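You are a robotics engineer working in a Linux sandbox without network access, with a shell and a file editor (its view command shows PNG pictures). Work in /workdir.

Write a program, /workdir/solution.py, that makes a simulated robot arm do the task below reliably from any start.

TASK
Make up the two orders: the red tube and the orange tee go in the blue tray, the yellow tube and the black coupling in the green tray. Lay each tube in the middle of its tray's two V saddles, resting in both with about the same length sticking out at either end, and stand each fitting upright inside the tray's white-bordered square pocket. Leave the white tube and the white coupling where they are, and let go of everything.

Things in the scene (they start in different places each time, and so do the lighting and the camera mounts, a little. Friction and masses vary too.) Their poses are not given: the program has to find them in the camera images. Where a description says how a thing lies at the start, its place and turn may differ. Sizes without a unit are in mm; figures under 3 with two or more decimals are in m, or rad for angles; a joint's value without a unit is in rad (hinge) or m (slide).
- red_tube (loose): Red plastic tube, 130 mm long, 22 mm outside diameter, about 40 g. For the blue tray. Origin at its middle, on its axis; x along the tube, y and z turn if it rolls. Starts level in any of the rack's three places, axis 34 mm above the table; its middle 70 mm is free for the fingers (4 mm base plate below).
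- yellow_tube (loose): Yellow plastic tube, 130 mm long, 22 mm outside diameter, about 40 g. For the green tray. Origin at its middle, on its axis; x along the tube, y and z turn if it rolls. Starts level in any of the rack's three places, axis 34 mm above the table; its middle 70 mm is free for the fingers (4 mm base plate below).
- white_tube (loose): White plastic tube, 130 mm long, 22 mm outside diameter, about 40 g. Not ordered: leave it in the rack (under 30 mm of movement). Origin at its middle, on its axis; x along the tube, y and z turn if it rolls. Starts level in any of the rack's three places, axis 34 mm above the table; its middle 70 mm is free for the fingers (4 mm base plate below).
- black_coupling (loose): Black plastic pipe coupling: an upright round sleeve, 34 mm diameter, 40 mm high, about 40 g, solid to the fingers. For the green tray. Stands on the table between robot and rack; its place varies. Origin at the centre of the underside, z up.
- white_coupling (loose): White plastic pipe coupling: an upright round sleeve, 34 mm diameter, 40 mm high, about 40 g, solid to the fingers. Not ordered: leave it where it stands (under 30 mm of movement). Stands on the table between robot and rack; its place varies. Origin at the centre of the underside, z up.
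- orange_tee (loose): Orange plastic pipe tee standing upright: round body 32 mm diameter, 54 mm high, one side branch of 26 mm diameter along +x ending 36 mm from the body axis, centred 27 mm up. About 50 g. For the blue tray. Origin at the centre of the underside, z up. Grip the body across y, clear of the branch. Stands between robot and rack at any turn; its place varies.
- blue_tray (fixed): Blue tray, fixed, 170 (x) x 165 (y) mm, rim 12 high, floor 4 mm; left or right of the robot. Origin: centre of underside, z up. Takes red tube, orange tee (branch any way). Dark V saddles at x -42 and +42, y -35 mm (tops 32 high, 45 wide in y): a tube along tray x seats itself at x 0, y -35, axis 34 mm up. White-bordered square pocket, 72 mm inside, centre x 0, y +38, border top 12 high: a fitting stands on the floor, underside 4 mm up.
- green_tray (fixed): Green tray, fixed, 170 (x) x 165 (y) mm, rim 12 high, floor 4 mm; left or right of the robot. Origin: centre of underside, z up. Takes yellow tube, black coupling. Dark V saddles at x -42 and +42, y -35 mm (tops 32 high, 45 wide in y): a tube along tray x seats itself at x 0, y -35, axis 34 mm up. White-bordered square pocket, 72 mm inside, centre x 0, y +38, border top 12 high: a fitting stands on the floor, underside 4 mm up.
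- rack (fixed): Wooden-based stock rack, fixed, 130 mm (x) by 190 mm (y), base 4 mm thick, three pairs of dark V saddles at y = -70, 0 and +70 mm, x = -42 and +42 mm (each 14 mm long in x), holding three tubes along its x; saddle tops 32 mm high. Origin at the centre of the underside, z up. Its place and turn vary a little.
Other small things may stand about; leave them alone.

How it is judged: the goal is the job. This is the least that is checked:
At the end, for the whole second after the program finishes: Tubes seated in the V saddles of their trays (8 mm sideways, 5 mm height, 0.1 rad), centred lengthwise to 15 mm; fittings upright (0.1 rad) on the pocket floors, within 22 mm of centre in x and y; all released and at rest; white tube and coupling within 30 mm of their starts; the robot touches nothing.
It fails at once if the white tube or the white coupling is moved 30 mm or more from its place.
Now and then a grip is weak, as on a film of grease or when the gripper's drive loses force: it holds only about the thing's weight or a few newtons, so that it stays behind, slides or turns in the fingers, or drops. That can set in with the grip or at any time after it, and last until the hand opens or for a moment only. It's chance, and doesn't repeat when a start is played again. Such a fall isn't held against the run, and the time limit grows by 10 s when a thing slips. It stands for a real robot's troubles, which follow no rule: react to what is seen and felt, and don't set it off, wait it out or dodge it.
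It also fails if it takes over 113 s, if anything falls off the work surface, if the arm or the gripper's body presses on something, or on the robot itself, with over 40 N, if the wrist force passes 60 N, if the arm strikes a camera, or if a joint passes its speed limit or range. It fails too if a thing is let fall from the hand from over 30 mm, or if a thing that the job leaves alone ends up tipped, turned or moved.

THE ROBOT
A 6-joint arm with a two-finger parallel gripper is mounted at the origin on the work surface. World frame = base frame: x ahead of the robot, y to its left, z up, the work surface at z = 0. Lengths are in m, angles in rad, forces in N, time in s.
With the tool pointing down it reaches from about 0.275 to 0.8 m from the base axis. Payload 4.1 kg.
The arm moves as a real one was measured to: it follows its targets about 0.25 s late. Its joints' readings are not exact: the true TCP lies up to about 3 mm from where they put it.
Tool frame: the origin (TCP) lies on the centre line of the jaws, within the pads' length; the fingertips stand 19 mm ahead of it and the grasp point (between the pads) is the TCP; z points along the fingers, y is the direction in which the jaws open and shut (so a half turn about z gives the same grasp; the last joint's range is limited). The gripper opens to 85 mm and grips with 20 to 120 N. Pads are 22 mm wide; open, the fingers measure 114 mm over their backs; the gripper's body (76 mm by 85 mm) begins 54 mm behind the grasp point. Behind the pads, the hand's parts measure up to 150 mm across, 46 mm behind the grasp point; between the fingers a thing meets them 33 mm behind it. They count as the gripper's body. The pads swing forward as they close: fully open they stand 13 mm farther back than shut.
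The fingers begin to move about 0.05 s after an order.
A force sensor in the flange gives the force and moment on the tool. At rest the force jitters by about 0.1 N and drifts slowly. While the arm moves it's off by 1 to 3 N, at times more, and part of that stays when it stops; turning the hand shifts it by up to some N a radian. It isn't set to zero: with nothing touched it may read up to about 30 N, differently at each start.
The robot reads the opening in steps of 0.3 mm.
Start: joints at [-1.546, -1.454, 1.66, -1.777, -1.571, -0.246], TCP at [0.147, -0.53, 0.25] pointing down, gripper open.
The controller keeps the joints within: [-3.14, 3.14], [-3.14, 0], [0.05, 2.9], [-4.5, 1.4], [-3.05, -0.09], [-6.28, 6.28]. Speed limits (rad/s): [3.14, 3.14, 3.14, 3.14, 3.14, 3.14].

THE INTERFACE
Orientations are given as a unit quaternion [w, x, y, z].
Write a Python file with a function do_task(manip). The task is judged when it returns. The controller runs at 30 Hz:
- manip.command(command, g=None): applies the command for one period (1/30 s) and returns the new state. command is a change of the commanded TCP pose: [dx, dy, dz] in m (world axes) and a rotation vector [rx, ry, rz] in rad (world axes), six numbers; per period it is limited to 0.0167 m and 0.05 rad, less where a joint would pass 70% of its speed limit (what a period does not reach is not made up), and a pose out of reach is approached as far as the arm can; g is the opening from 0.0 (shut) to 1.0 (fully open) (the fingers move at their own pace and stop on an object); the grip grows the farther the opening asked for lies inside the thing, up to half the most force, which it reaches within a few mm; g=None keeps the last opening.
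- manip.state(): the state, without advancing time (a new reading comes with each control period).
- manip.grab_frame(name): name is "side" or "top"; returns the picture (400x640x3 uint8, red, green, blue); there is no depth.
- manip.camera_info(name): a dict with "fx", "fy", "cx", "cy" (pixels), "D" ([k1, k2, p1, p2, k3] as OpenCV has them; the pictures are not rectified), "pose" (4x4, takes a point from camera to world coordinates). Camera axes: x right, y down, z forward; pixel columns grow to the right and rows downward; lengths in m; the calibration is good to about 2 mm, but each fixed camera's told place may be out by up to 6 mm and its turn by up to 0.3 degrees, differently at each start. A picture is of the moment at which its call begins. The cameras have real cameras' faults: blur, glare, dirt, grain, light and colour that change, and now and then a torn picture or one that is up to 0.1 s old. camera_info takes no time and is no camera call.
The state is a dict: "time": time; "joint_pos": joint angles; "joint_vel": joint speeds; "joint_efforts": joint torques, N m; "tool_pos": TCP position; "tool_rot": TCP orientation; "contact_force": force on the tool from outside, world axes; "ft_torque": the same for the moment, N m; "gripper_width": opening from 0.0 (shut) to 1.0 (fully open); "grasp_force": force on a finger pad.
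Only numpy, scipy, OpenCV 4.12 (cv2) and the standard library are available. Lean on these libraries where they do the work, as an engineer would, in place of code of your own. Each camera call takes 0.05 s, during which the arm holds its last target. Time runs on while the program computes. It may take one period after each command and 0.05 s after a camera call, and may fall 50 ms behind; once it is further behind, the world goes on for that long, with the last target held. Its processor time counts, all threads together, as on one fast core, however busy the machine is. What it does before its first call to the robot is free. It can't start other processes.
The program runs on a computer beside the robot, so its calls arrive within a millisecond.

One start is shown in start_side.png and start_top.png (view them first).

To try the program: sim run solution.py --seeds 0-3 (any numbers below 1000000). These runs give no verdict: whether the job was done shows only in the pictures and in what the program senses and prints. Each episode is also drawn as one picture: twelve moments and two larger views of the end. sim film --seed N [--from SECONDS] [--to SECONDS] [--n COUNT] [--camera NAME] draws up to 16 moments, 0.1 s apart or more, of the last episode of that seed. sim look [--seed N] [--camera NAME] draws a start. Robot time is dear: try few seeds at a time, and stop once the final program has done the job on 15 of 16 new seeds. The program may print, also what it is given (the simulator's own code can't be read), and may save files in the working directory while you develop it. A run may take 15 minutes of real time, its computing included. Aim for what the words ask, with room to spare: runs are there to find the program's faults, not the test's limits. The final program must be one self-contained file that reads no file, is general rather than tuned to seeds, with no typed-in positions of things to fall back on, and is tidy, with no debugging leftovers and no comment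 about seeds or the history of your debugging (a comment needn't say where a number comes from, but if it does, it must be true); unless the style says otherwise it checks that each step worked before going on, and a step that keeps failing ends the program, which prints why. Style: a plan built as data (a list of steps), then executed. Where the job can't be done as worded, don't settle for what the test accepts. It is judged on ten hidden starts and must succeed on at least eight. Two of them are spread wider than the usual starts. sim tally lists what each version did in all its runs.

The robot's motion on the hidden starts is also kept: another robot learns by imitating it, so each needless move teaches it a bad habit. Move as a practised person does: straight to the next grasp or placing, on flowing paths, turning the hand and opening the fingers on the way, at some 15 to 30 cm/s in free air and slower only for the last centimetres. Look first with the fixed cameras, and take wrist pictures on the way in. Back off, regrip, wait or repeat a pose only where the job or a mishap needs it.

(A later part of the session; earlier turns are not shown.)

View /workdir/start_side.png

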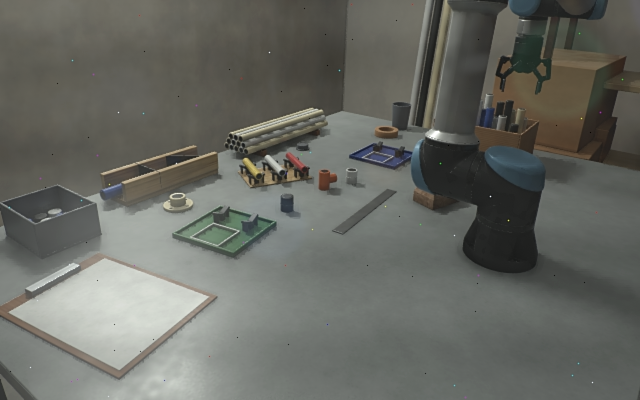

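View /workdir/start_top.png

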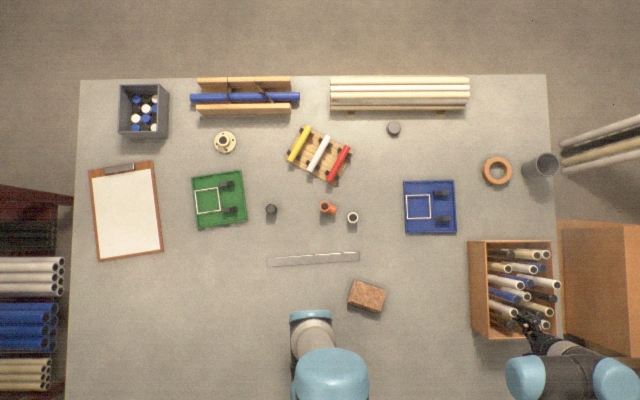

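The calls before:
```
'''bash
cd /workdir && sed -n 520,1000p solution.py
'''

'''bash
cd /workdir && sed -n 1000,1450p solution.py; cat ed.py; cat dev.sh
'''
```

```text

def find_tee(views, scene, allowed):
    (top, side), height = views, HEIGHT["tee"] / 2
    weight = allowed * standing_out(side, "orange", height)
    (score, tee), = search(top, "orange_tee", height, np.arange(12) * np.pi / 6, weight=weight)
    require(score, 0.02, tee.name)
    return fit(views, likeliest(views, spun(tee), scene), scene, PLANAR)


def find_black_coupling(views, scene, allowed, shadow):
    """Shadows and grey things look much like it, so several dark blobs are tried against its model."""
    (top, side), height = views, HEIGHT["coupling"] / 2
    blobs = search(top, "black_coupling", height, [0], 5, weight=allowed * standing_out(side, "black", height))
    rated = []
    for score, blob in blobs:
        if score > 0.3 * blobs[0][0]:
            thing = fit(views, likeliest(views, along_sight(replace(blob, shadow=shadow), side.camera), scene), scene, SLIDE)
            shares = np.array([Patch(view, [thing], scene).explained(thing) for view in views])
            rated.append((np.sqrt(score) * np.prod(shares + 0.1), thing))
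    score, thing = max(rated, key=lambda item: item[0], default=(0, None))
    require(score, 0.015, "black_coupling")
    # A second opinion that starts from the side view alone, where the shadow does not mislead.
    rival = fit([side], likeliest([side], along_sight(replace(thing, shadow=None), side.camera), scene), scene, SLIDE)
    rival = fit(views, replace(rival, shadow=find_light(top, [rival], scene)), scene, SLIDE)
    return fit(views, likeliest(views, [thing, rival], scene, margin=5), scene, SLIDE)


def reconcile(cameras, things, pixels, pixel_spread):
    """Adjust both mounts, within their tolerances, and the things' places until the views agree."""
    mount_spread = np.array([0.003] * 3 + [0.002] * 3)
    places = np.array([thing.pos for thing in things])

    def apply(x):
        for camera, twist in zip(cameras, x[:12].reshape(2, 6)):
            camera.correct(twist * mount_spread)
        return places + 0.003 * np.pad(x[12:].reshape(-1, 2), ((0, 0), (0, 1)))

    def residual(x):
        points = apply(x)
        errors = np.ravel([(camera.project(points) - seen) / pixel_spread for camera, seen in zip(cameras, pixels)])
        return np.r_[x[:12], errors / (1 + errors ** 2 / 4) ** 0.3]

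    points = apply(least_squares(residual, np.zeros(12 + 2 * len(things)), ftol=1e-4).x)
    return {thing.name: replace(thing, pos=point) for thing, point in zip(things, points)}


def survey(top, side):
    """Find everything as it stands at the start; gives a dict of things by name."""
    trays = [find_tray(top, name) for name in ("blue_tray", "green_tray")]
    rack, *tubes = find_stock(top)
    align_side(side, trays + tubes[:2])
    things = trays + [rack] + tubes
    beside = [fit([side], thing, things, SLIDE) for thing in things]
    pixels = [view.camera.project([thing.pos for thing in seen]) for view, seen in ((top, things), (side, beside))]
    spread = [[(0.2 if thing.colour in HUES else 0.6) / (exposure(side, thing) ** 2 + 0.01)] for thing in things]
    scene = reconcile([top.camera, side.camera], things, pixels, np.array(spread))
    bare = (np.abs(GRID[..., 1]) < CLEAR_HALF_WIDTH) & ~covered(scene["rack"], (0.070, 0.100))
    bare &= GRID[..., 0] < scene["rack"].pos[0] + 0.12      # fittings stand between robot and rack
    for tray in trays:
        bare &= ~covered(scene[tray.name], (0.09, 0.09))
    views, known = [top, side], scene.values()
    scene["orange_tee"] = find_tee(views, known, bare)
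    bare &= ~covered(scene["orange_tee"], (0.025, 0.025))
    scene["white_coupling"] = fit([top], find_white_coupling(top, bare), known, SLIDE)
    bare &= ~covered(scene["white_coupling"], (0.025, 0.025))
    shadow = find_light(top, [scene["orange_tee"], scene["white_coupling"]], known)
    scene["black_coupling"] = find_black_coupling(views, known, bare, shadow)
    tee, white = (replace(scene[name], shadow=shadow) for name in ("orange_tee", "white_coupling"))
    scene[tee.name] = fit(views, likeliest(views, spun(tee), known), known, PLANAR)
    scene[white.name] = fit(views, white, known, SLIDE)
    loose = [thing for thing in known if thing.kind in DIAMETER]
    for view in views:
        taken = silhouette(view, loose, 2)
        for _, polygon in [shade for thing in loose for shade in shadows(view.camera, thing)]:
            cv2.fillConvexPoly(taken, np.round(polygon).astype(np.int32), 1)
        view.bare = (1.0 - taken) * view.unhidden
    return scene


def find_clutter(top, scene):
    """Points on top of the compact things on the table that are not part of the job."""
    ground = cv2.convertScaleAbs(top.camera.birds_eye(top.shade, 0.01), alpha=120)
    edges = cv2.Canny(cv2.GaussianBlur(ground, (0, 0), 0.8), 20, 45)
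    edges[top.camera.birds_eye(silhouette(top, scene.values(), 9), 0.01) > 0] = 0
    points = [np.zeros((0, 3))]
    for contour in cv2.findContours(cv2.dilate(edges, None), cv2.RETR_EXTERNAL, cv2.CHAIN_APPROX_SIMPLE)[0]:
        sides = np.array(cv2.minAreaRect(contour)[1]) * CELL
        if sides.min() > 0.036 and sides.max() < 0.14:
            inside = cv2.erode(cv2.fillConvexPoly(np.zeros_like(edges), cv2.convexHull(contour), 1), None) > 0
            points.append(np.pad(GRID[inside], ((0, 0), (0, 1)), constant_values=0.45 * sides.min()))
    return np.vstack(points)


def confirm(views, thing, scene):
    """The thing's pose if it can be seen about where it is believed to be, else None."""
    views = [view for view in views if exposure(view, thing) > 0.7]
    if not views:
        return None
    seen = fit(views, thing, scene, SLIDE if thing.kind == "coupling" else PLANAR)
    colour = max(cv2.mean(view.likeness(thing.colour), silhouette(view, [seen]))[0] for view in views)
    shape = max(Patch(view, [seen], scene).explained(seen) for view in views)
    return seen if colour > 0.25 and shape > 0.35 else None


def raised(thing, camera, rise):
    """A thing moved higher along a camera's line of sight."""
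    sight = camera.pos - thing.pos
    return replace(thing, pos=thing.pos + rise * sight / sight[2])


def attitudes(kind):
    """Orientations that cover the ways in which a fitting can come to rest, upright ones first."""
    yaws = np.arange(12) * np.pi / 6
    if kind == "coupling":
        angles = [(0, 0, 0)] + list(product(yaws[:6], [np.pi / 2], [0])) + list(product(yaws, (0.5, 1.1), [0]))
    else:
        angles = list(product(yaws, [0], [0])) + list(product(yaws, (0.5, 1.15), yaws[::3]))
        angles += product(yaws[:6], [np.pi / 2], np.arange(8) * np.pi / 4)
    return list(Rotation.from_euler("ZYZ", angles))


def relocate_tube(views, lost, scene, weight):
    (_, match), = search(views[0], lost.name, TUBE_RADIUS, np.arange(18) * np.pi / 18, weight=weight)
    poses = [raised(match, views[0].camera, rise).moved(np.r_[0, 0, 0, match.rot.apply(pitch * Y)])
             for rise in np.arange(0, 0.06, 0.007) for pitch in (0, -0.15, 0.15, -0.3, 0.3)]
    return fit(views, fit(views, likeliest(views, poses, scene), scene, LEVEL), scene, FREE)


def relocate_fitting(views, lost, scene, weight):
    """Find a lump of the right colour first, and then the attitude that fits it."""
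    top, side = views
    weight = weight * np.maximum(standing_out(side, lost.colour, 0.02), standing_out(side, lost.colour, 0.065) / 2)
    matches = search(top, lost.colour + "_lump", 0.018, [0], 4, weight=weight)
    others, rated = [thing for thing in scene if thing.name != lost.name], []
    for score, match in matches:
        if score >= 0.3 * matches[0][0]:
            lump = likeliest(views, [raised(match, top.camera, rise) for rise in np.arange(0, 0.06, 0.007)], others)
            lump = fit(views, lump, others, SHIFT, margin=5)
            shares = np.array([Patch(view, [lump], others).explained(lump) for view in views])
            rated.append((np.sqrt(abs(score)) * np.prod(shares + 0.1), lump.pos))
    _, middle = max(rated, key=lambda item: item[0], default=(0, lost.pos))
    off_centre = (0.006 if lost.kind == "tee" else 0) * X
    poses = [replace(lost, pos=middle - rot.apply(off_centre), rot=rot) for rot in attitudes(lost.kind)]
    patches = [Patch(view, poses[::4], others) for view in views]

    def misfit(pose):
        return np.prod([patch.cost(pose) for patch in patches])

    def refined(starts, freedoms):
        return min((fit(views, pose, others, freedoms, margin=4) for pose in starts), key=misfit)

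    def resting(options, height):
        return min((raised(pose, top.camera, height + FLOOR / 2 - pose.pos[2]) for pose in options), key=misfit)

    poses.sort(key=misfit)
    on_end = [pose for pose in poses if standing(pose)]
    on_side = [pose for pose in poses if abs(pose.axis[2]) < 0.1]
    upright = refined([on_end[0], resting(on_end, HEIGHT[lost.kind] / 2)], LEVEL)
    fallen = refined(poses[:3] + [resting(on_side, DIAMETER[lost.kind] / 2)], FREE)
    return upright if standing(fallen) or misfit(upright) < 1.15 * misfit(fallen) else fallen


def relocate(views, lost, scene):
    """Find a loose thing again, however it lies, favouring the place where it was lost."""
    finder, roaming = (relocate_tube, 0.5) if lost.kind == "tube" else (relocate_fitting, 0.25)
    thing = finder(views, lost, scene, 1 / (1 + (np.linalg.norm(GRID - lost.pos[:2], axis=-1) / roaming) ** 2))
    require(max(Patch(view, [thing], scene).explained(thing) for view in views), 0.3, lost.name)
    return raised(thing, views[0].camera, -hovering(thing, scene))


def hovering(thing, scene):
    """How far a fitted pose is off the table or floor that it seems to rest on; 0 if it lies on something else."""
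    corners = thing.to_world(np.vstack([piece[1] for piece in MODELS[thing.kind][0]]))
    lowest = corners[:, 2].min()
    foot = corners[corners[:, 2] < lowest + 0.003].mean(axis=0)
    on_plate = any((np.abs(other.to_local(foot)[:2]) < MODELS[other.kind][0][0][1].max(axis=0)[:2]).all()
                   for other in scene if other.kind in ("tray", "rack"))
    return lowest - FLOOR * on_plate if lowest < 2 * FLOOR else 0.0


def top_sign(views, fitting):
    """+1 if the open top is seen where the fitting's axis points, -1 if opposite, 0 if it cannot be told."""
    def facing(view):
        sight = view.camera.pos - fitting.pos
        return fitting.axis @ sight / np.linalg.norm(sight) * (exposure(view, fitting) > 0.9)

    view = max(views, key=lambda view: abs(facing(view)))
    if abs(facing(view)) < 0.3 or (fitting.kind == "coupling" and not (standing(fitting) and view is views[0])):
        return 0
    end = np.sign(facing(view))

    def ring(image, radius):
        points = fitting.to_world(circle(end * HEIGHT[fitting.kind] / 2 * Z, Z, radius))
        return np.median(cv2.remap(image, view.camera.project(points)[None].astype(np.float32), None, cv2.INTER_LINEAR))

    # The underside is plain. The bore is grey: duller than an orange rim and lighter than a black one.
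    if fitting.kind == "tee":
        bore = ring(view.chroma, 0.003) < 0.7 * cv2.mean(view.chroma, silhouette(view, [fitting]))[0]
    else:
        grey = cv2.cvtColor(view.rgb, cv2.COLOR_RGB2GRAY)
        bore = ring(grey, 0.012) < 0.955 * ring(grey, 0.005)
    return end if bore else -end


def standing(thing):
    """Whether the thing is a fitting that rests on one of its ends."""
    return thing.kind != "tube" and abs(thing.axis[2]) > 0.97


def unmoved(seen, thing):
    return np.linalg.norm(seen.pos - thing.pos) < 0.004 and (seen.rot * thing.rot.inv()).magnitude() < 0.15


def delivered(thing, tray):
    """Whether a thing is properly in its place in the tray."""
    if thing.kind == "tube":
        return bool((np.abs(tray.to_local(thing.pos) - SEAT) < (0.008, 0.006, 0.005)).all()
                    and abs(thing.axis @ tray.rot.apply(X)) > np.cos(0.08))
    off = tray.to_local(thing.pos) - POCKET - HEIGHT[thing.kind] / 2 * Z
    return thing.axis[2] > 0.99 and bool((np.abs(off) < (0.016, 0.016, 0.005)).all())


# -------------------------------------------------------------------- planning

HAND_DOWN = Rotation.from_rotvec(np.pi * X)
FINGERTIP = 0.018                           # ahead of the TCP, when holding one of the things
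AMPLE_GAP = 0.012


@dataclass
class Step:
    action: str                             # "pick", "place", "drag", "inspect" or "recover"
    name: str = "orders"
    pos: np.ndarray = None                  # of the TCP
    rot: Rotation = None
    opening: float = 0.0                    # of the jaws, before gripping or after letting go
    width: float = 0.0                      # of the thing between the jaws
    result: Thing = None                    # the thing as the step should leave it
    winding: float = 0.0                    # the hand's heading, counting whole turns


def sample_model(kind):
    """Points that fill a model, for checking clearances."""
    points = []
    for index, solid in enumerate(MODELS[kind]):
        for label, corners, normal in solid:
            if normal is not None:
                continue
            axes = [np.linspace(low, high, int((high - low) / 0.0045) + 2)
                    for low, high in zip(corners.min(axis=0), corners.max(axis=0))]
            if index == 0 and kind in ("tray", "rack"):
                axes[2] = axes[2][-1:]
            grid = np.array(list(product(*axes)))
            faces = ConvexHull(corners).equations
            outside = (grid @ faces[:, :3].T + faces[:, 3]).max(axis=1)
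            grid = grid[(outside < 0.0005) & (outside > -0.004)]
            if kind == "tray" and label == "body":
                grid[(np.abs(grid[:, :2]) < (0.080, 0.0775)).all(axis=1), 2] = FLOOR
            points += [grid, corners]
    return np.vstack(points)


SAMPLES = {kind: sample_model(kind) for kind in MODELS}


def obstacles(scene, clutter, without=()):
    return np.vstack([clutter] + [thing.to_world(SAMPLES[thing.kind])
                                  for name, thing in scene.items() if name not in without])


def hand_blocks(opening):
    """Half sizes in x and y, and front face in z, of the fingers, links, knuckles and body."""
    return np.array([(0.0115, opening / 2 + 0.0145, FINGERTIP), (0.018, opening / 2 + 0.024, -0.022),
                     (0.020, 0.062 + 0.15 * opening, -0.040), (0.038, 0.043, -0.054)])


def hand_corners(opening):
    return np.vstack([hand_blocks(opening) * (sx, sy, 1) for sx in (-1, 1) for sy in (-1, -0.5, 0, 0.5, 1)])


def clearance(step, points):
    """The open hand's least gap to the points and the table. Heights are well known and count triple."""
    matrix = step.rot.as_matrix()
    x, y, z = ((points - step.pos) @ matrix).T
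    gaps = [np.maximum(np.maximum(np.abs(x) - hx, np.abs(y) - hy), 3 * (z - front)).min(initial=1)
            for hx, hy, front in hand_blocks(step.opening)]
    lowest = step.pos[2] + (hand_blocks(step.opening) @ (*-np.abs(matrix[2, :2]), matrix[2, 2])).min()
    return min(AMPLE_GAP, 3 * lowest, *gaps)


def awkwardness(step, winding):
    """A cost, on the scale of clearances, for turning the hand, winding it up and leaning it outward."""
    turning = abs(step.winding - winding) + 10 * (abs(step.winding) > 4.3)
    lean = -0.25 * step.rot.apply(Z)[:2]
    wrist = step.pos[:2] + lean
    stray = max(0, abs(np.linalg.norm(wrist) - 0.57) - 0.17) + max(0, abs(wrist[1]) - 0.36)
    return 0.0012 * turning + np.linalg.norm(lean) * stray


def frame(x_axis):
    """The orientation with the given x axis and with z as far up as can be."""
    return turn(heading(x_axis)) * Rotation.from_rotvec(-np.arcsin(np.clip(x_axis[2], -1, 1)) * Y)


def grasps(thing):
    """Ways to take hold of a thing as it lies, as (drawback, step)."""
    width, middle = DIAMETER[thing.kind], thing.pos
    if thing.kind == "tube":
        holds = [(0.3 * abs(along) + 0.4 * back, frame(sign * thing.axis), middle + along * thing.axis, back)
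                 for sign in (1, -1) for along in (0, -0.008, 0.008, -0.016, 0.016)
                 for back in (0.003, 0.007, 0.010, 0.013, 0.016)]
    elif thing.axis[2] > 0.7:
        lean = Rotation.align_vectors(thing.axis, Z)[0]
        if thing.kind == "tee":
            yaws = [(thing.yaw + half + skew, abs(skew)) for half in (0, np.pi) for skew in (0, -0.15, 0.15)]
            backs = (0.008, 0.016, 0.024, 0.034)
        else:
            yaws, backs = [(k * np.pi / 12, 0) for k in range(24)], (0.009, 0.017)
        holds = [(0.01 * skew + 0.25 * back, lean * turn(yaw), middle, back) for yaw, skew in yaws for back in backs]
    else:
        # The hand leans by an eighth of a turn and will lean the other way when it lets go, which stands a
        # fallen fitting up or lays an upturned one down. If a tee's branch is level, a pad meets its end.
        branch = thing.rot.apply(X)
        if thing.axis[2] > -0.7:
            bases = [frame(thing.axis * (1, 1, 0.5))]
        else:
            bases = [turn(thing.yaw + k * np.pi / 6) for k in ((3, 9) if thing.kind == "tee" else range(12))]
        if thing.kind == "tee" and abs(branch[2]) < 0.6:
            width, middle = 0.052, middle + 0.010 * branch
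        holds = [(0.25 * back, base * Rotation.from_rotvec(np.pi / 4 * Y) * turn(half), middle, back)
                 for base in bases for half in (0, np.pi) for back in (0.010, 0.014, 0.018, 0.022)]
    return [(drawback + 0.7 * (0.014 - play),
             Step("pick", thing.name, point + rot.apply(back * Z), rot * HAND_DOWN, width + 2 * play, width))
            for drawback, rot, point, back in holds for play in (0.014, 0.010, 0.007)]


def placing(pick, thing, pos, rot):
    """The step that leaves a thing, held as in pick, at the given pose."""
    goal = replace(thing, pos=pos, rot=rot)
    return Step("place", thing.name, goal.to_world(thing.to_local(pick.pos)), rot * thing.rot.inv() * pick.rot,
                pick.width + 0.020, pick.width, goal)


def placings(pick, thing, tray, tube_to_come):
    """Ways to put a thing, held as in pick, in its place in the tray, as (drawback, step)."""
    if thing.kind == "tube":
        thing = replace(thing, rot=frame(thing.axis))
        goals = [(SEAT, yaw) for yaw in (0, np.pi)]
    else:
        centre = POCKET + HEIGHT[thing.kind] / 2 * Z
        yaws = thing.yaw - tray.yaw + np.arange(24) * np.pi / 12
        if thing.kind == "tee":             # branch within the pocket, and out of the fingers' way later
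            goals = [(centre - turn(yaw).apply(0.004 * X), yaw) for yaw in yaws
                     if np.sin(yaw) > -0.4 or not tube_to_come]
        else:
            goals = [(centre, yaw) for yaw in yaws]
    return [(0, placing(pick, thing, tray.to_world(place), tray.rot * turn(yaw))) for place, yaw in goals]


def layings(pick, thing, points):
    """Ways to lay an upturned fitting, held as in pick, on a free part of the table, as (drawback, step)."""
    spots = np.array(list(product(np.arange(0.42, 0.60, 0.03), np.arange(-0.21, 0.22, 0.03),
                                  [DIAMETER[thing.kind] / 2])))
    spot = spots[KDTree(points).query(spots)[0].argmax()]
    lean = turn(heading(-pick.rot.apply(Z)))
    laid = Rotation.from_rotvec(-np.pi / 2 * Y) * lean.inv() * thing.rot
    return [(0, placing(pick, thing, spot, turn(heading(spot) + side * np.pi / 2) * laid)) for side in (-1, 1)]


def choose(options, points, winding):
    """The option with the most room and the fewest drawbacks, as (clearance, step)."""
    for _, step in options:
        step.winding = winding + wrap(heading(step.rot.apply(X)) - winding)
    points = points[np.linalg.norm(points - options[0][1].pos, axis=1) < 0.10]
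    rated = [(clearance(step, points), drawback + awkwardness(step, winding), step) for drawback, step in options]
    gap, _, step = max(rated, key=lambda item: item[0] + 3 * min(item[0] - 0.004, 0) - item[1])
    return gap, step


def plan_drag(thing, points, winding):
    """A step that pulls a fallen thing, pinched above its middle, away from a rim that it lies against."""
    offsets = thing.pos - points[points[:, 2] > thing.pos[2] - 0.008]
    across = frame(thing.axis).apply(Y)
    away = across * np.sign(offsets[np.linalg.norm(offsets, axis=1).argmin()] @ across)
    width, result = DIAMETER[thing.kind], replace(thing, pos=thing.pos + 0.03 * away)
    options = [(0, Step("drag", thing.name, np.r_[thing.pos[:2], RIM + 0.002 + FINGERTIP],
                        frame(sign * thing.axis * (1, 1, 0)) * HAND_DOWN, width + 0.020, width, result))
               for sign in (1, -1)]
    gap, step = choose(options, points, winding)
    if gap < 0:
        raise StepFailed(f"no room for the fingers around the {thing.name}")
    return step


def best_order(names, strayed, scene, clutter, start):
    """The order with the least travel that takes strayed things first, and none while another crowds it."""
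    def gap(name, without):
        return choose(grasps(scene[name]), obstacles(scene, clutter, without), 0.0)[0]

    crowding = [(other, name) for other, name in permutations(names, 2)
                if np.linalg.norm(scene[name].pos - scene[other].pos) < 0.11
                and gap(name, [name]) < gap(name, [name, other]) - 0.002]

    def cost(order):
        origins = [start] + [scene[ORDERS[name]].pos for name in order]
        return (sum(np.linalg.norm(scene[name].pos - origin) for name, origin in zip(order, origins))
                + sum(order.index(name) for name in order if name in strayed)
                + 5 * sum(order.index(other) > order.index(name) for other, name in crowding))

    return min(permutations(names), key=cost)


def make_plan(names, strayed, scene, clutter, pos, winding):
    """The list of steps that delivers the named things, from the hand's present place and winding."""
    plan, scene = [], dict(scene)
    for name in best_order(names, strayed, scene, clutter, pos):
        thing, points = scene[name], obstacles(scene, clutter, [name])
        gap, pick = choose(grasps(thing), points, winding)
        if gap < 0.003 and thing.kind != "tee" and not standing(thing):
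            plan.append(plan_drag(thing, points, winding))
            thing = plan[-1].result
            gap, pick = choose(grasps(thing), points, plan[-1].winding)
        if gap < 0:
            raise StepFailed(f"no room for the fingers around the {name}")
        if thing.kind != "tube" and thing.axis[2] <= -0.7:
            return plan + [pick, choose(layings(pick, thing, points), points, pick.winding)[1], Step("recover", name)]
        tray = scene[ORDERS[name]]
        tube_to_come = not any(other.kind == "tube" and delivered(other, tray) for other in scene.values())
        place = choose(placings(pick, thing, tray, tube_to_come), points, pick.winding)[1]
        plan += [pick, place]
        scene[name], winding = place.result, place.winding
    return plan + [Step("inspect")]


# ---------------------------------------------------------------------- motion

PERIOD = 1 / 30
FULL_OPENING = 0.085
SPEED, ACCELERATION, TURN_RATE = 0.27, 0.8, 1.15
GRIP_STIFFNESS = 45000.0                    # most pad force per m of opening asked for
BUMP = 15.0                                 # a change in force that means a collision
LEAD = 0.11                                 # targets run this far ahead, to offset part of the arm's lag


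def terrain(points):
    """A bird's-eye map of the height that must be cleared, with a margin all round."""
    heights = np.zeros(GRID.shape[:2], np.float32)
    np.maximum.at(heights, cells(points), points[:, 2])
    return cv2.dilate(heights, np.ones((9, 9), np.uint8)) + 0.012


def cells(points):
    index = np.round((points[..., :2] - GRID[0, 0]) / CELL).astype(int).clip(0, np.array(GRID.shape[:2]) - 1)
    return index[..., 0], index[..., 1]


def bend(start, corner, end):
    u = np.linspace(0, 1, 30)[1:, None]
    return (1 - u) ** 2 * np.array(start) + 2 * u * (1 - u) * np.array(corner) + u ** 2 * np.array(end)


def arch(start, rot, end, rotvec, outline, heights, descent):
    """A path that rises, sweeps across while turning by rotvec, and comes straight down on end.

    An end that is in free air is left or reached level. The outline, in the tool
    frame, stays above the heights on the way across.
    Gives rows of (x, y, z, share of the turn).
    """
    span = max(np.linalg.norm((end - start)[:2]), 1e-4)
    corner, bulge = min(0.5, 0.10 / span), min(0.035, 0.4 * span)

    def turned(shares):
        return shares ** 2 * (3 - 2 * shares)

    def least_height(shares):
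        matrices = (Rotation.from_rotvec(turned(shares)[:, None] * rotvec) * rot).as_matrix()
        offsets = outline @ matrices.transpose(0, 2, 1)
        places = (start + shares[:, None] * (end - start))[:, None] + offsets
        return (heights[cells(places)] - offsets[..., 2]).max(axis=1)

    free_air = least_height(np.linspace(0, 1, 30)).max() + 0.02
```

```text
    free_air = least_height(np.linspace(0, 1, 30)).max() + 0.02
    low = np.maximum(least_height(np.array([0.0, 1.0])), (start[2], end[2] + descent))
    for _ in range(6):
        first = np.array([0, low[0] + bulge] if start[2] < free_air else [0.3, low[0]])
        last = np.array([1, low[1] + bulge] if end[2] < free_air else [0.7, low[1]])
        leave, arrive = first + corner * (last - first), last - corner * (last - first)
        profile = np.vstack([bend((0, low[0]), first, leave), np.linspace(leave, arrive, 30)[1:],
                             bend(arrive, last, (1, low[1]))])
        lack = np.maximum(least_height(profile[:, 0]) - profile[:, 1], 0)
        if lack.max() < 0.002:
            break
        low += lack[profile[:, 0] < 0.6].max(), lack[profile[:, 0] > 0.4].max()
    shares, z = np.vstack([np.linspace((0, start[2]), (0, low[0]), 15), profile,
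                           np.linspace(profile[-1], (1, end[2]), 40)]).T
    return np.column_stack([start[:2] + shares[:, None] * (end - start)[:2], z, turned(shares)])


def pace(path, angle, slow_zones=()):
    """Resample a path at the control rate. slow_zones are (distance before the end, speed)."""
    scaled = path * (1, 1, 1, angle * SPEED / TURN_RATE)
    keep = np.r_[True, np.linalg.norm(np.diff(scaled, axis=0), axis=1) > 1e-6]
    if keep.sum() < 3:
        return path[-1:]
    path, moves = path[keep], np.diff(scaled[keep], axis=0)
    lengths = np.maximum(np.linalg.norm(moves[:, :3], axis=1), np.abs(moves[:, 3]))
    along = np.r_[0, np.cumsum(lengths)]
    curvature = np.linalg.norm(np.diff(moves / lengths[:, None], axis=0), axis=1) * 2 / (lengths[1:] + lengths[:-1])
    speeds = np.r_[0, np.clip(np.sqrt(ACCELERATION / (curvature + 1e-9)), 0.08, SPEED), 0]
    for distance, speed in slow_zones:
        speeds = np.where(along[-1] - along <= distance, np.minimum(speeds, speed), speeds)
    speeds = np.sqrt((speeds ** 2 + 2 * ACCELERATION * np.abs(along - along[:, None])).min(axis=1))
    times = np.r_[0, np.cumsum(2 * lengths / (speeds[1:] + speeds[:-1]))]
    ticks = np.arange(-2 * PERIOD, times[-1] + 3 * PERIOD, PERIOD)
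    samples = gaussian_filter1d([np.interp(ticks, times, column) for column in path.T], 1.2, mode="nearest").T
    return np.vstack([samples + LEAD * np.gradient(samples, PERIOD, axis=0), path[-1]])


class Arm:
    """The arm, its target pose and its sense of touch."""

    def __init__(self, manip):
        self.manip = manip
        self.state = manip.state()
        self.bias = np.zeros(3)             # the arm's own reading of a place, less the cameras'
        self.pos, self.rot = self.tcp, self.tool_rot
        self.jaws = FULL_OPENING
        self.forces = []

    @property
    def tcp(self):
        return self.state["tool_pos"] - self.bias

    @property
    def tool_rot(self):
        return Rotation.from_quat(np.roll(self.state["tool_rot"], -1))

    @property
    def opening(self):
        return self.state["gripper_width"] * FULL_OPENING

    @property
    def jolt(self):
        """The change in force over the last moments, which leaves out the sensor's drift."""
        return self.forces[-1] - np.median(self.forces[-12:-3] or self.forces, axis=0)

    def tick(self, pos=None, rot=None):
        """Run one control period toward the given target, or hold the present one."""
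        shift = np.zeros(3) if pos is None else pos - self.pos
        spin = np.zeros(3) if rot is None else (rot * self.rot.inv()).as_rotvec()
        shift /= max(1, np.linalg.norm(shift) / 0.016)
        spin /= max(1, np.linalg.norm(spin) / 0.049)
        self.state = self.manip.command(np.r_[shift, spin], float(np.clip(self.jaws / FULL_OPENING, 0, 1)))
        self.pos, self.rot = self.pos + shift, Rotation.from_rotvec(spin) * self.rot
        self.forces = self.forces[-11:] + [np.array(self.state["contact_force"])]

    def wait(self, seconds, until=lambda: False):
        """Hold still until the condition is met, for at most so long; tells whether it was."""
        for _ in range(round(seconds / PERIOD)):
            if until():
                return True
            self.tick()
        return until()

    def follow(self, path, rotvec=np.zeros(3), slow_zones=()):
        """Move along a path, yielding after each period so that the caller can watch."""
        rot = self.rot
        for row in pace(path, np.linalg.norm(rotvec), slow_zones):
            self.tick(row[:3], Rotation.from_rotvec(row[3] * rotvec) * rot)
            yield

    def straight(self, pos, speed=SPEED):
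        return self.follow(np.linspace([*self.pos, 0], [*pos, 0], 30), slow_zones=[(np.inf, speed)])

    def sweep(self, pos, rot, outline, points, descent=0.0, slow_zones=()):
        rotvec = (rot * self.rot.inv()).as_rotvec()
        path = arch(self.pos, self.rot, pos, rotvec, outline, terrain(points), descent)
        return self.follow(path, rotvec, slow_zones)

    def halt(self):
        """Take back the motion that the lagging arm has not made yet."""
        self.tick(self.tcp + 0.001 * Z)

    def guarded(self, motion):
        """Carry out a motion in which the hand should touch nothing."""
        self.forces = self.forces[-1:]
        for _ in motion:
            if np.linalg.norm(self.jolt) > BUMP:
                self.halt()
                raise StepFailed("the hand bumped into something")

    def arrive(self):
        """Let the arm catch up with its target, and make up what the controller has cut short."""
        pos, rot = self.pos, self.rot

        def there():
            return np.linalg.norm(self.tcp - pos) < 0.002 and (self.tool_rot * rot.inv()).magnitude() < 0.03

        if not self.wait(0.5, there):
            self.pos, self.rot = self.tcp, self.tool_rot
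            for _ in range(10):
                self.tick(pos, rot)
            if not self.wait(0.5, there):
                self.pos, self.rot = self.tcp, self.tool_rot
                raise StepFailed("the arm does not reach its target")

    def centre(self, width, learn):
        """Ease the jaws up to a thing that cannot slide, moving over if one finger meets it first.

        With learn, the offset is put down to calibration and allowed for from then on.
        """
        across = self.rot.apply(Y) * (1, 1, 0)
        self.jaws = min(self.jaws, width + 0.020)
        for _ in range(45):
            if self.opening < width + 0.003:
                break
            self.jaws = max(self.jaws - 0.0015, width)
            self.tick()
            push = self.jolt @ across
            if abs(push) > 1.5 and self.state["grasp_force"] > 0.3 and self.opening > width + 0.002:
                shift = np.sign(push) * across * (self.opening - width) / 2
                self.jaws = self.opening
                self.tick(self.pos + shift)
                self.wait(0.17)
                self.forces = self.forces[:1]
                if learn:
                    self.bias, self.pos = self.bias + shift, self.pos - shift

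    def grip(self, width):
        """Close on a thing of the given width, until the fingers press hard or stop."""
        self.jaws, openings = width - 0.012, []

        def closed():
            openings.append(self.opening)
            return self.state["grasp_force"] > 40 or (len(openings) > 5 and openings[-4] - openings[-1] < 0.0005)

        self.wait(1.0, closed)

    def ease_grip(self):
        """Lighten the grip by a step, so that the thing yields in the fingers when it touches down."""
        force = self.state["grasp_force"]
        if force > 50 and self.jaws < self.opening - 0.001:
            self.jaws = self.opening + 0.0008
        elif force > 19 and self.jaws >= self.opening - 0.001:
            self.jaws += (force - 12) / GRIP_STIFFNESS

    def empty(self, width):
        return self.opening < width - 0.0105

    def release(self, opening):
        halfway = (self.opening + opening) / 2
        self.jaws = opening
        if not self.wait(1.0, lambda: self.opening >= min(halfway, opening - 0.002)):
            raise StepFailed("the fingers do not open")


# --------------------------------------------------------------------- the job

LOOK_HEIGHT = 0.14                          # of the TCP while the cameras look
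MAX_FAILURES = 4                            # per thing


class Job:
    """Keeps track of the scene and carries out the steps of a plan."""

    def __init__(self, manip):
        self.manip, self.arm = manip, Arm(manip)
        self.cameras = {name: Camera(manip.camera_info(name)) for name in ("top", "side")}
        self.first_views = [None, None]
        self.first_views = self.look()
        self.scene = survey(*self.first_views)
        self.clutter = find_clutter(self.first_views[0], self.scene)
        self.doubtful = set()               # things whose pose has to be seen again
        self.strayed = set()                # things that were found somewhere unforeseen
        self.toppled = set()                # fittings that were found lying
        self.top_guess = X                  # where a lying fitting's top points, unless that can be seen

    def look(self):
        frames = [[self.manip.grab_frame(name) for name in self.cameras] for _ in range(3)]
        return [View(camera, own, self.arm.tcp, earlier)
                for camera, own, earlier in zip(self.cameras.values(), zip(*frames), self.first_views)]

    def obstacles(self, *without):
        return obstacles(self.scene, self.clutter, without)

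    def outstanding(self):
        return [name for name, tray in ORDERS.items() if not delivered(self.scene[name], self.scene[tray])]

    def plan(self):
        joints = self.arm.state["joint_pos"]
        return make_plan(self.outstanding(), self.strayed, self.scene, self.clutter, self.arm.pos, joints[0] - joints[5])

    def reach(self, step):
        """Bring the open hand down around a thing, setting the fingers once they are clear."""
        arm, start = self.arm, self.arm.tcp
        slow_zone = (0.035, 0.03) if step.name in self.strayed else (0.02, 0.09)

        def motion():
            outline = hand_corners(max(arm.jaws, step.opening))
            for _ in arm.sweep(step.pos, step.rot, outline, self.obstacles(), 0.02, [slow_zone]):
                if np.linalg.norm((arm.tcp - start)[:2]) > 0.01 or np.linalg.norm((arm.tcp - step.pos)[:2]) < 0.02:
                    arm.jaws = step.opening
                yield

        arm.guarded(motion())
        arm.arrive()

    def pick(self, step):
        self.reach(step)
        for _ in range(2):
            if self.scene[step.name].kind == "tube":
                self.arm.centre(step.width, learn=step.name not in self.strayed)
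            self.arm.grip(step.width)
            if abs(self.arm.opening - step.width) > 0.0055:
                raise StepFailed(f"the fingers closed to {self.arm.opening * 1000:.0f} mm, not {step.width * 1000:.0f}")
            if self.arm.state["grasp_force"] > 15:
                return
            print(f"the grip on the {step.name} is not firm")
            self.arm.release(step.opening)
        raise StepFailed("the fingers get no firm hold")

    def drag(self, step):
        self.pick(step)
        shift = step.result.pos - self.scene[step.name].pos
        for _ in self.arm.straight(step.pos + shift + 0.002 * Z, 0.06):
            pass
        self.arm.wait(0.2)
        self.arm.release(step.opening)
        self.scene[step.name] = step.result

    def carry(self, step, headroom):
        """Take the held thing to its place, feeling all the way; tells how the move ended."""
        arm, start = self.arm, self.arm.tcp
        held = step.rot.apply(step.result.to_world(SAMPLES[step.result.kind][::5]) - step.pos, inverse=True)
        # The last stretch is upright and slow, since a thing that has slid in the fingers lands early.
        motion = arm.sweep(step.pos - 0.004 * Z, step.rot, np.vstack([hand_corners(step.width), held]),
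                           self.obstacles(step.name) + headroom * Z, 0.045,
                           [(0.036, 0.025 if step.name in self.strayed else 0.05), (0.007, 0.012)])
        for period, _ in enumerate(motion):
            off = arm.tcp - step.pos
            aside = np.linalg.norm(off[:2]) if arm.pos[2] < arm.tcp[2] else np.inf
            if arm.empty(step.width):
                return "lost"
            if aside < 0.06 and period % 5 == 0:
                arm.ease_grip()
            if aside < 0.012 and arm.jolt[2] > np.interp(off[2], (0.005, 0.025), (3, 9)):
                return "touched"
            if np.linalg.norm(arm.tcp - start) > 0.03 and np.linalg.norm(arm.jolt) > BUMP:
                return "bumped"
        return "arrived"

    def place(self, step):
        """Carry the held thing over, lower it until it touches, and let go."""
        arm = self.arm
        self.top_guess = step.pos - arm.tcp if standing(step.result) else step.result.axis
        for headroom in (0.014, 0.04, 0.06):
            outcome = self.carry(step, headroom)
            if outcome != "bumped":
                break
            print(f"the {step.name} bumped into something")
            arm.halt()
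            arm.wait(0.3)
        off = arm.tcp - step.pos
        self.scene[step.name] = replace(step.result, pos=step.result.pos + off * (1, 1, 0))
        if outcome == "lost":
            raise StepFailed("it slipped out of the fingers")
        arm.jaws = step.opening
        arm.halt()
        arm.release(step.opening)
        if outcome != "touched":
            raise StepFailed("it was not felt to touch down")
        if off[2] > 0.006:
            raise StepFailed(f"it touched down {off[2] * 1000:.0f} mm early")
        if step.name in self.toppled:
            self.doubtful.add(step.name)

    def inspect(self, step):
        """Withdraw the hand and see that every ordered thing is in its place."""
        shapes = [[silhouette(view, [self.scene[name]]) for view in self.first_views] for name in ORDERS]
        self.withdraw(lambda masks: sum(min(cv2.mean(mask, shape)[0] for mask, shape in zip(masks, pair)) > 0.15
                                        for pair in shapes))
        self.review()
        if self.outstanding():
            raise StepFailed("out of place: " + ", ".join(self.outstanding()))

    def withdraw(self, hindrance):
        """Raise the hand and move it aside as far as pays. hindrance rates the cameras' arm masks."""
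        arm = self.arm
        spots = [np.r_[arm.pos[:2], LOOK_HEIGHT]]
        spots += [turn(bearing).apply((radius, 0, LOOK_HEIGHT))
                  for radius in (0.38, 0.48, 0.58) for bearing in np.arange(-0.6, 1.3, 0.15)]
        best, least = None, np.inf
        for spot in sorted(spots, key=lambda spot: np.linalg.norm(spot - arm.pos)):
            way = np.linalg.norm(spot - arm.pos)
            if way >= least:
                break
            cost = way + hindrance([arm_mask(camera, spot) for camera in self.cameras.values()])
            if cost < least:
                best, least = spot, cost
        if np.linalg.norm(best - arm.pos) > 0.01:
            upright = turn(heading(arm.rot.apply(X))) * HAND_DOWN
            if (upright * arm.rot.inv()).magnitude() > 0.1:
                arm.guarded(arm.straight(spots[0]))
            arm.guarded(arm.sweep(best, upright, hand_corners(arm.jaws), self.obstacles()))
            arm.arrive()

    def uncover(self, place):
        """Take the arm out of the cameras' view of a place and its surroundings."""
        around = place + np.array(list(product((-0.06, -0.02, 0.02, 0.06), (-0.09, -0.03, 0.03, 0.09), [0])))
        pixels = [camera.project(around).astype(int).clip(0, np.array(PICTURE_SHAPE[::-1]) - 1).T
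                  for camera in self.cameras.values()]
        self.withdraw(lambda masks: sum(weight * mask[v, u].mean()
                                        for weight, mask, (u, v) in zip((3, 1), masks, pixels)))

    def review(self):
        """Look at the loose things and correct what is believed about them."""
        views, scene, missing = self.look(), self.scene, []
        for name, thing in scene.items():
            if thing.kind not in DIAMETER:
                continue
            if name in self.doubtful:
                missing.append(name)
            elif name not in ORDERS:
                if exposure(views[0], thing) > 0.9:
                    scene[name] = fit(views, thing, scene.values(), SLIDE, margin=5)
            elif any(exposure(view, thing) > 0.7 for view in views):
                seen = confirm(views, thing, scene.values())
                if seen is None or not (delivered(seen, scene[ORDERS[name]]) or unmoved(seen, thing)):
                    missing.append(name)
        self.doubtful.update(missing)
        for name in missing:
            views = self.find_again(name, views)

    def find_again(self, name, views):
        """Take a clear look at a thing until it is seen to lie still; gives the latest views."""
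        for attempt in range(5):
            before, viewpoint = self.scene[name], self.arm.pos
            self.uncover(before.pos)
            if attempt or self.arm.pos is not viewpoint:
                views = self.look()
            thing = self.scene[name] = relocate(views, before, self.scene.values())
            if standing(thing) or np.linalg.norm(thing.pos - before.pos) < 0.003:
                break
        if thing.kind != "tube":
            if not standing(thing):
                self.toppled.add(name)
            guess = thing.axis @ (Z if abs(thing.axis[2]) > 0.7 else self.top_guess)
            sign = top_sign(views, thing) if name in self.toppled or thing.kind == "tee" else 0
            if (sign or guess) < 0:
                self.scene[name] = replace(thing, rot=thing.rot * Rotation.from_rotvec(np.pi * X))
        self.doubtful.discard(name)
        self.strayed.add(name)
        return views

    def recover(self, step):
        """After a failed step, get the hand clear and see how things now lie."""
        if self.arm.state["grasp_force"] > 0.5:
            self.arm.release(min(self.arm.opening + 0.02, FULL_OPENING))
        if step.name in ORDERS:
            self.doubtful.add(step.name)
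            self.uncover(self.scene[step.name].pos)
        self.review()


def execute(job, plan):
    """Carry out the steps in turn. A failed step is followed by a recovery and a new plan."""
    actions = {"pick": job.pick, "place": job.place, "drag": job.drag, "inspect": job.inspect, "recover": job.recover}
    failures = Counter()
    while plan:
        step = plan.pop(0)
        try:
            actions[step.action](step)
            if step.action == "recover":
                plan = job.plan()
        except StepFailed as failure:
            print(f"{step.action} {step.name}: {failure}")
            failures[step.name] += 1
            if failures[step.name] >= MAX_FAILURES:
                raise StepFailed(f"{step.action} {step.name} keeps failing: {failure}") from failure
            plan = [Step("recover", step.name)]


def do_task(manip):
    try:
        job = Job(manip)
        execute(job, job.plan())
        print("Both orders are made up.")
    except StepFailed as failure:
        print(f"Stopped: {failure}")
s=open('solution.py').read()
def rep(a,b):
    global s
    assert a in s,a
    s=s.replace(a,b);open('solution.py','w').write(s)
def between(a,b,new):
    global s
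    i=s.index(a);j=s.index(b,i);s=s[:i]+new+s[j:];open('solution.py','w').write(s)
cat solution.py dev_tail.py $2 > dev.py; sim run dev.py --seeds $1 > out.txt; grep -v KEY out.txt
awk '/^seed .*: /{s=$2; sub(":","",s)} /KEY/{print "mv logs/"$2".pkl logs/s"s".pkl"}' out.txt | sh
```

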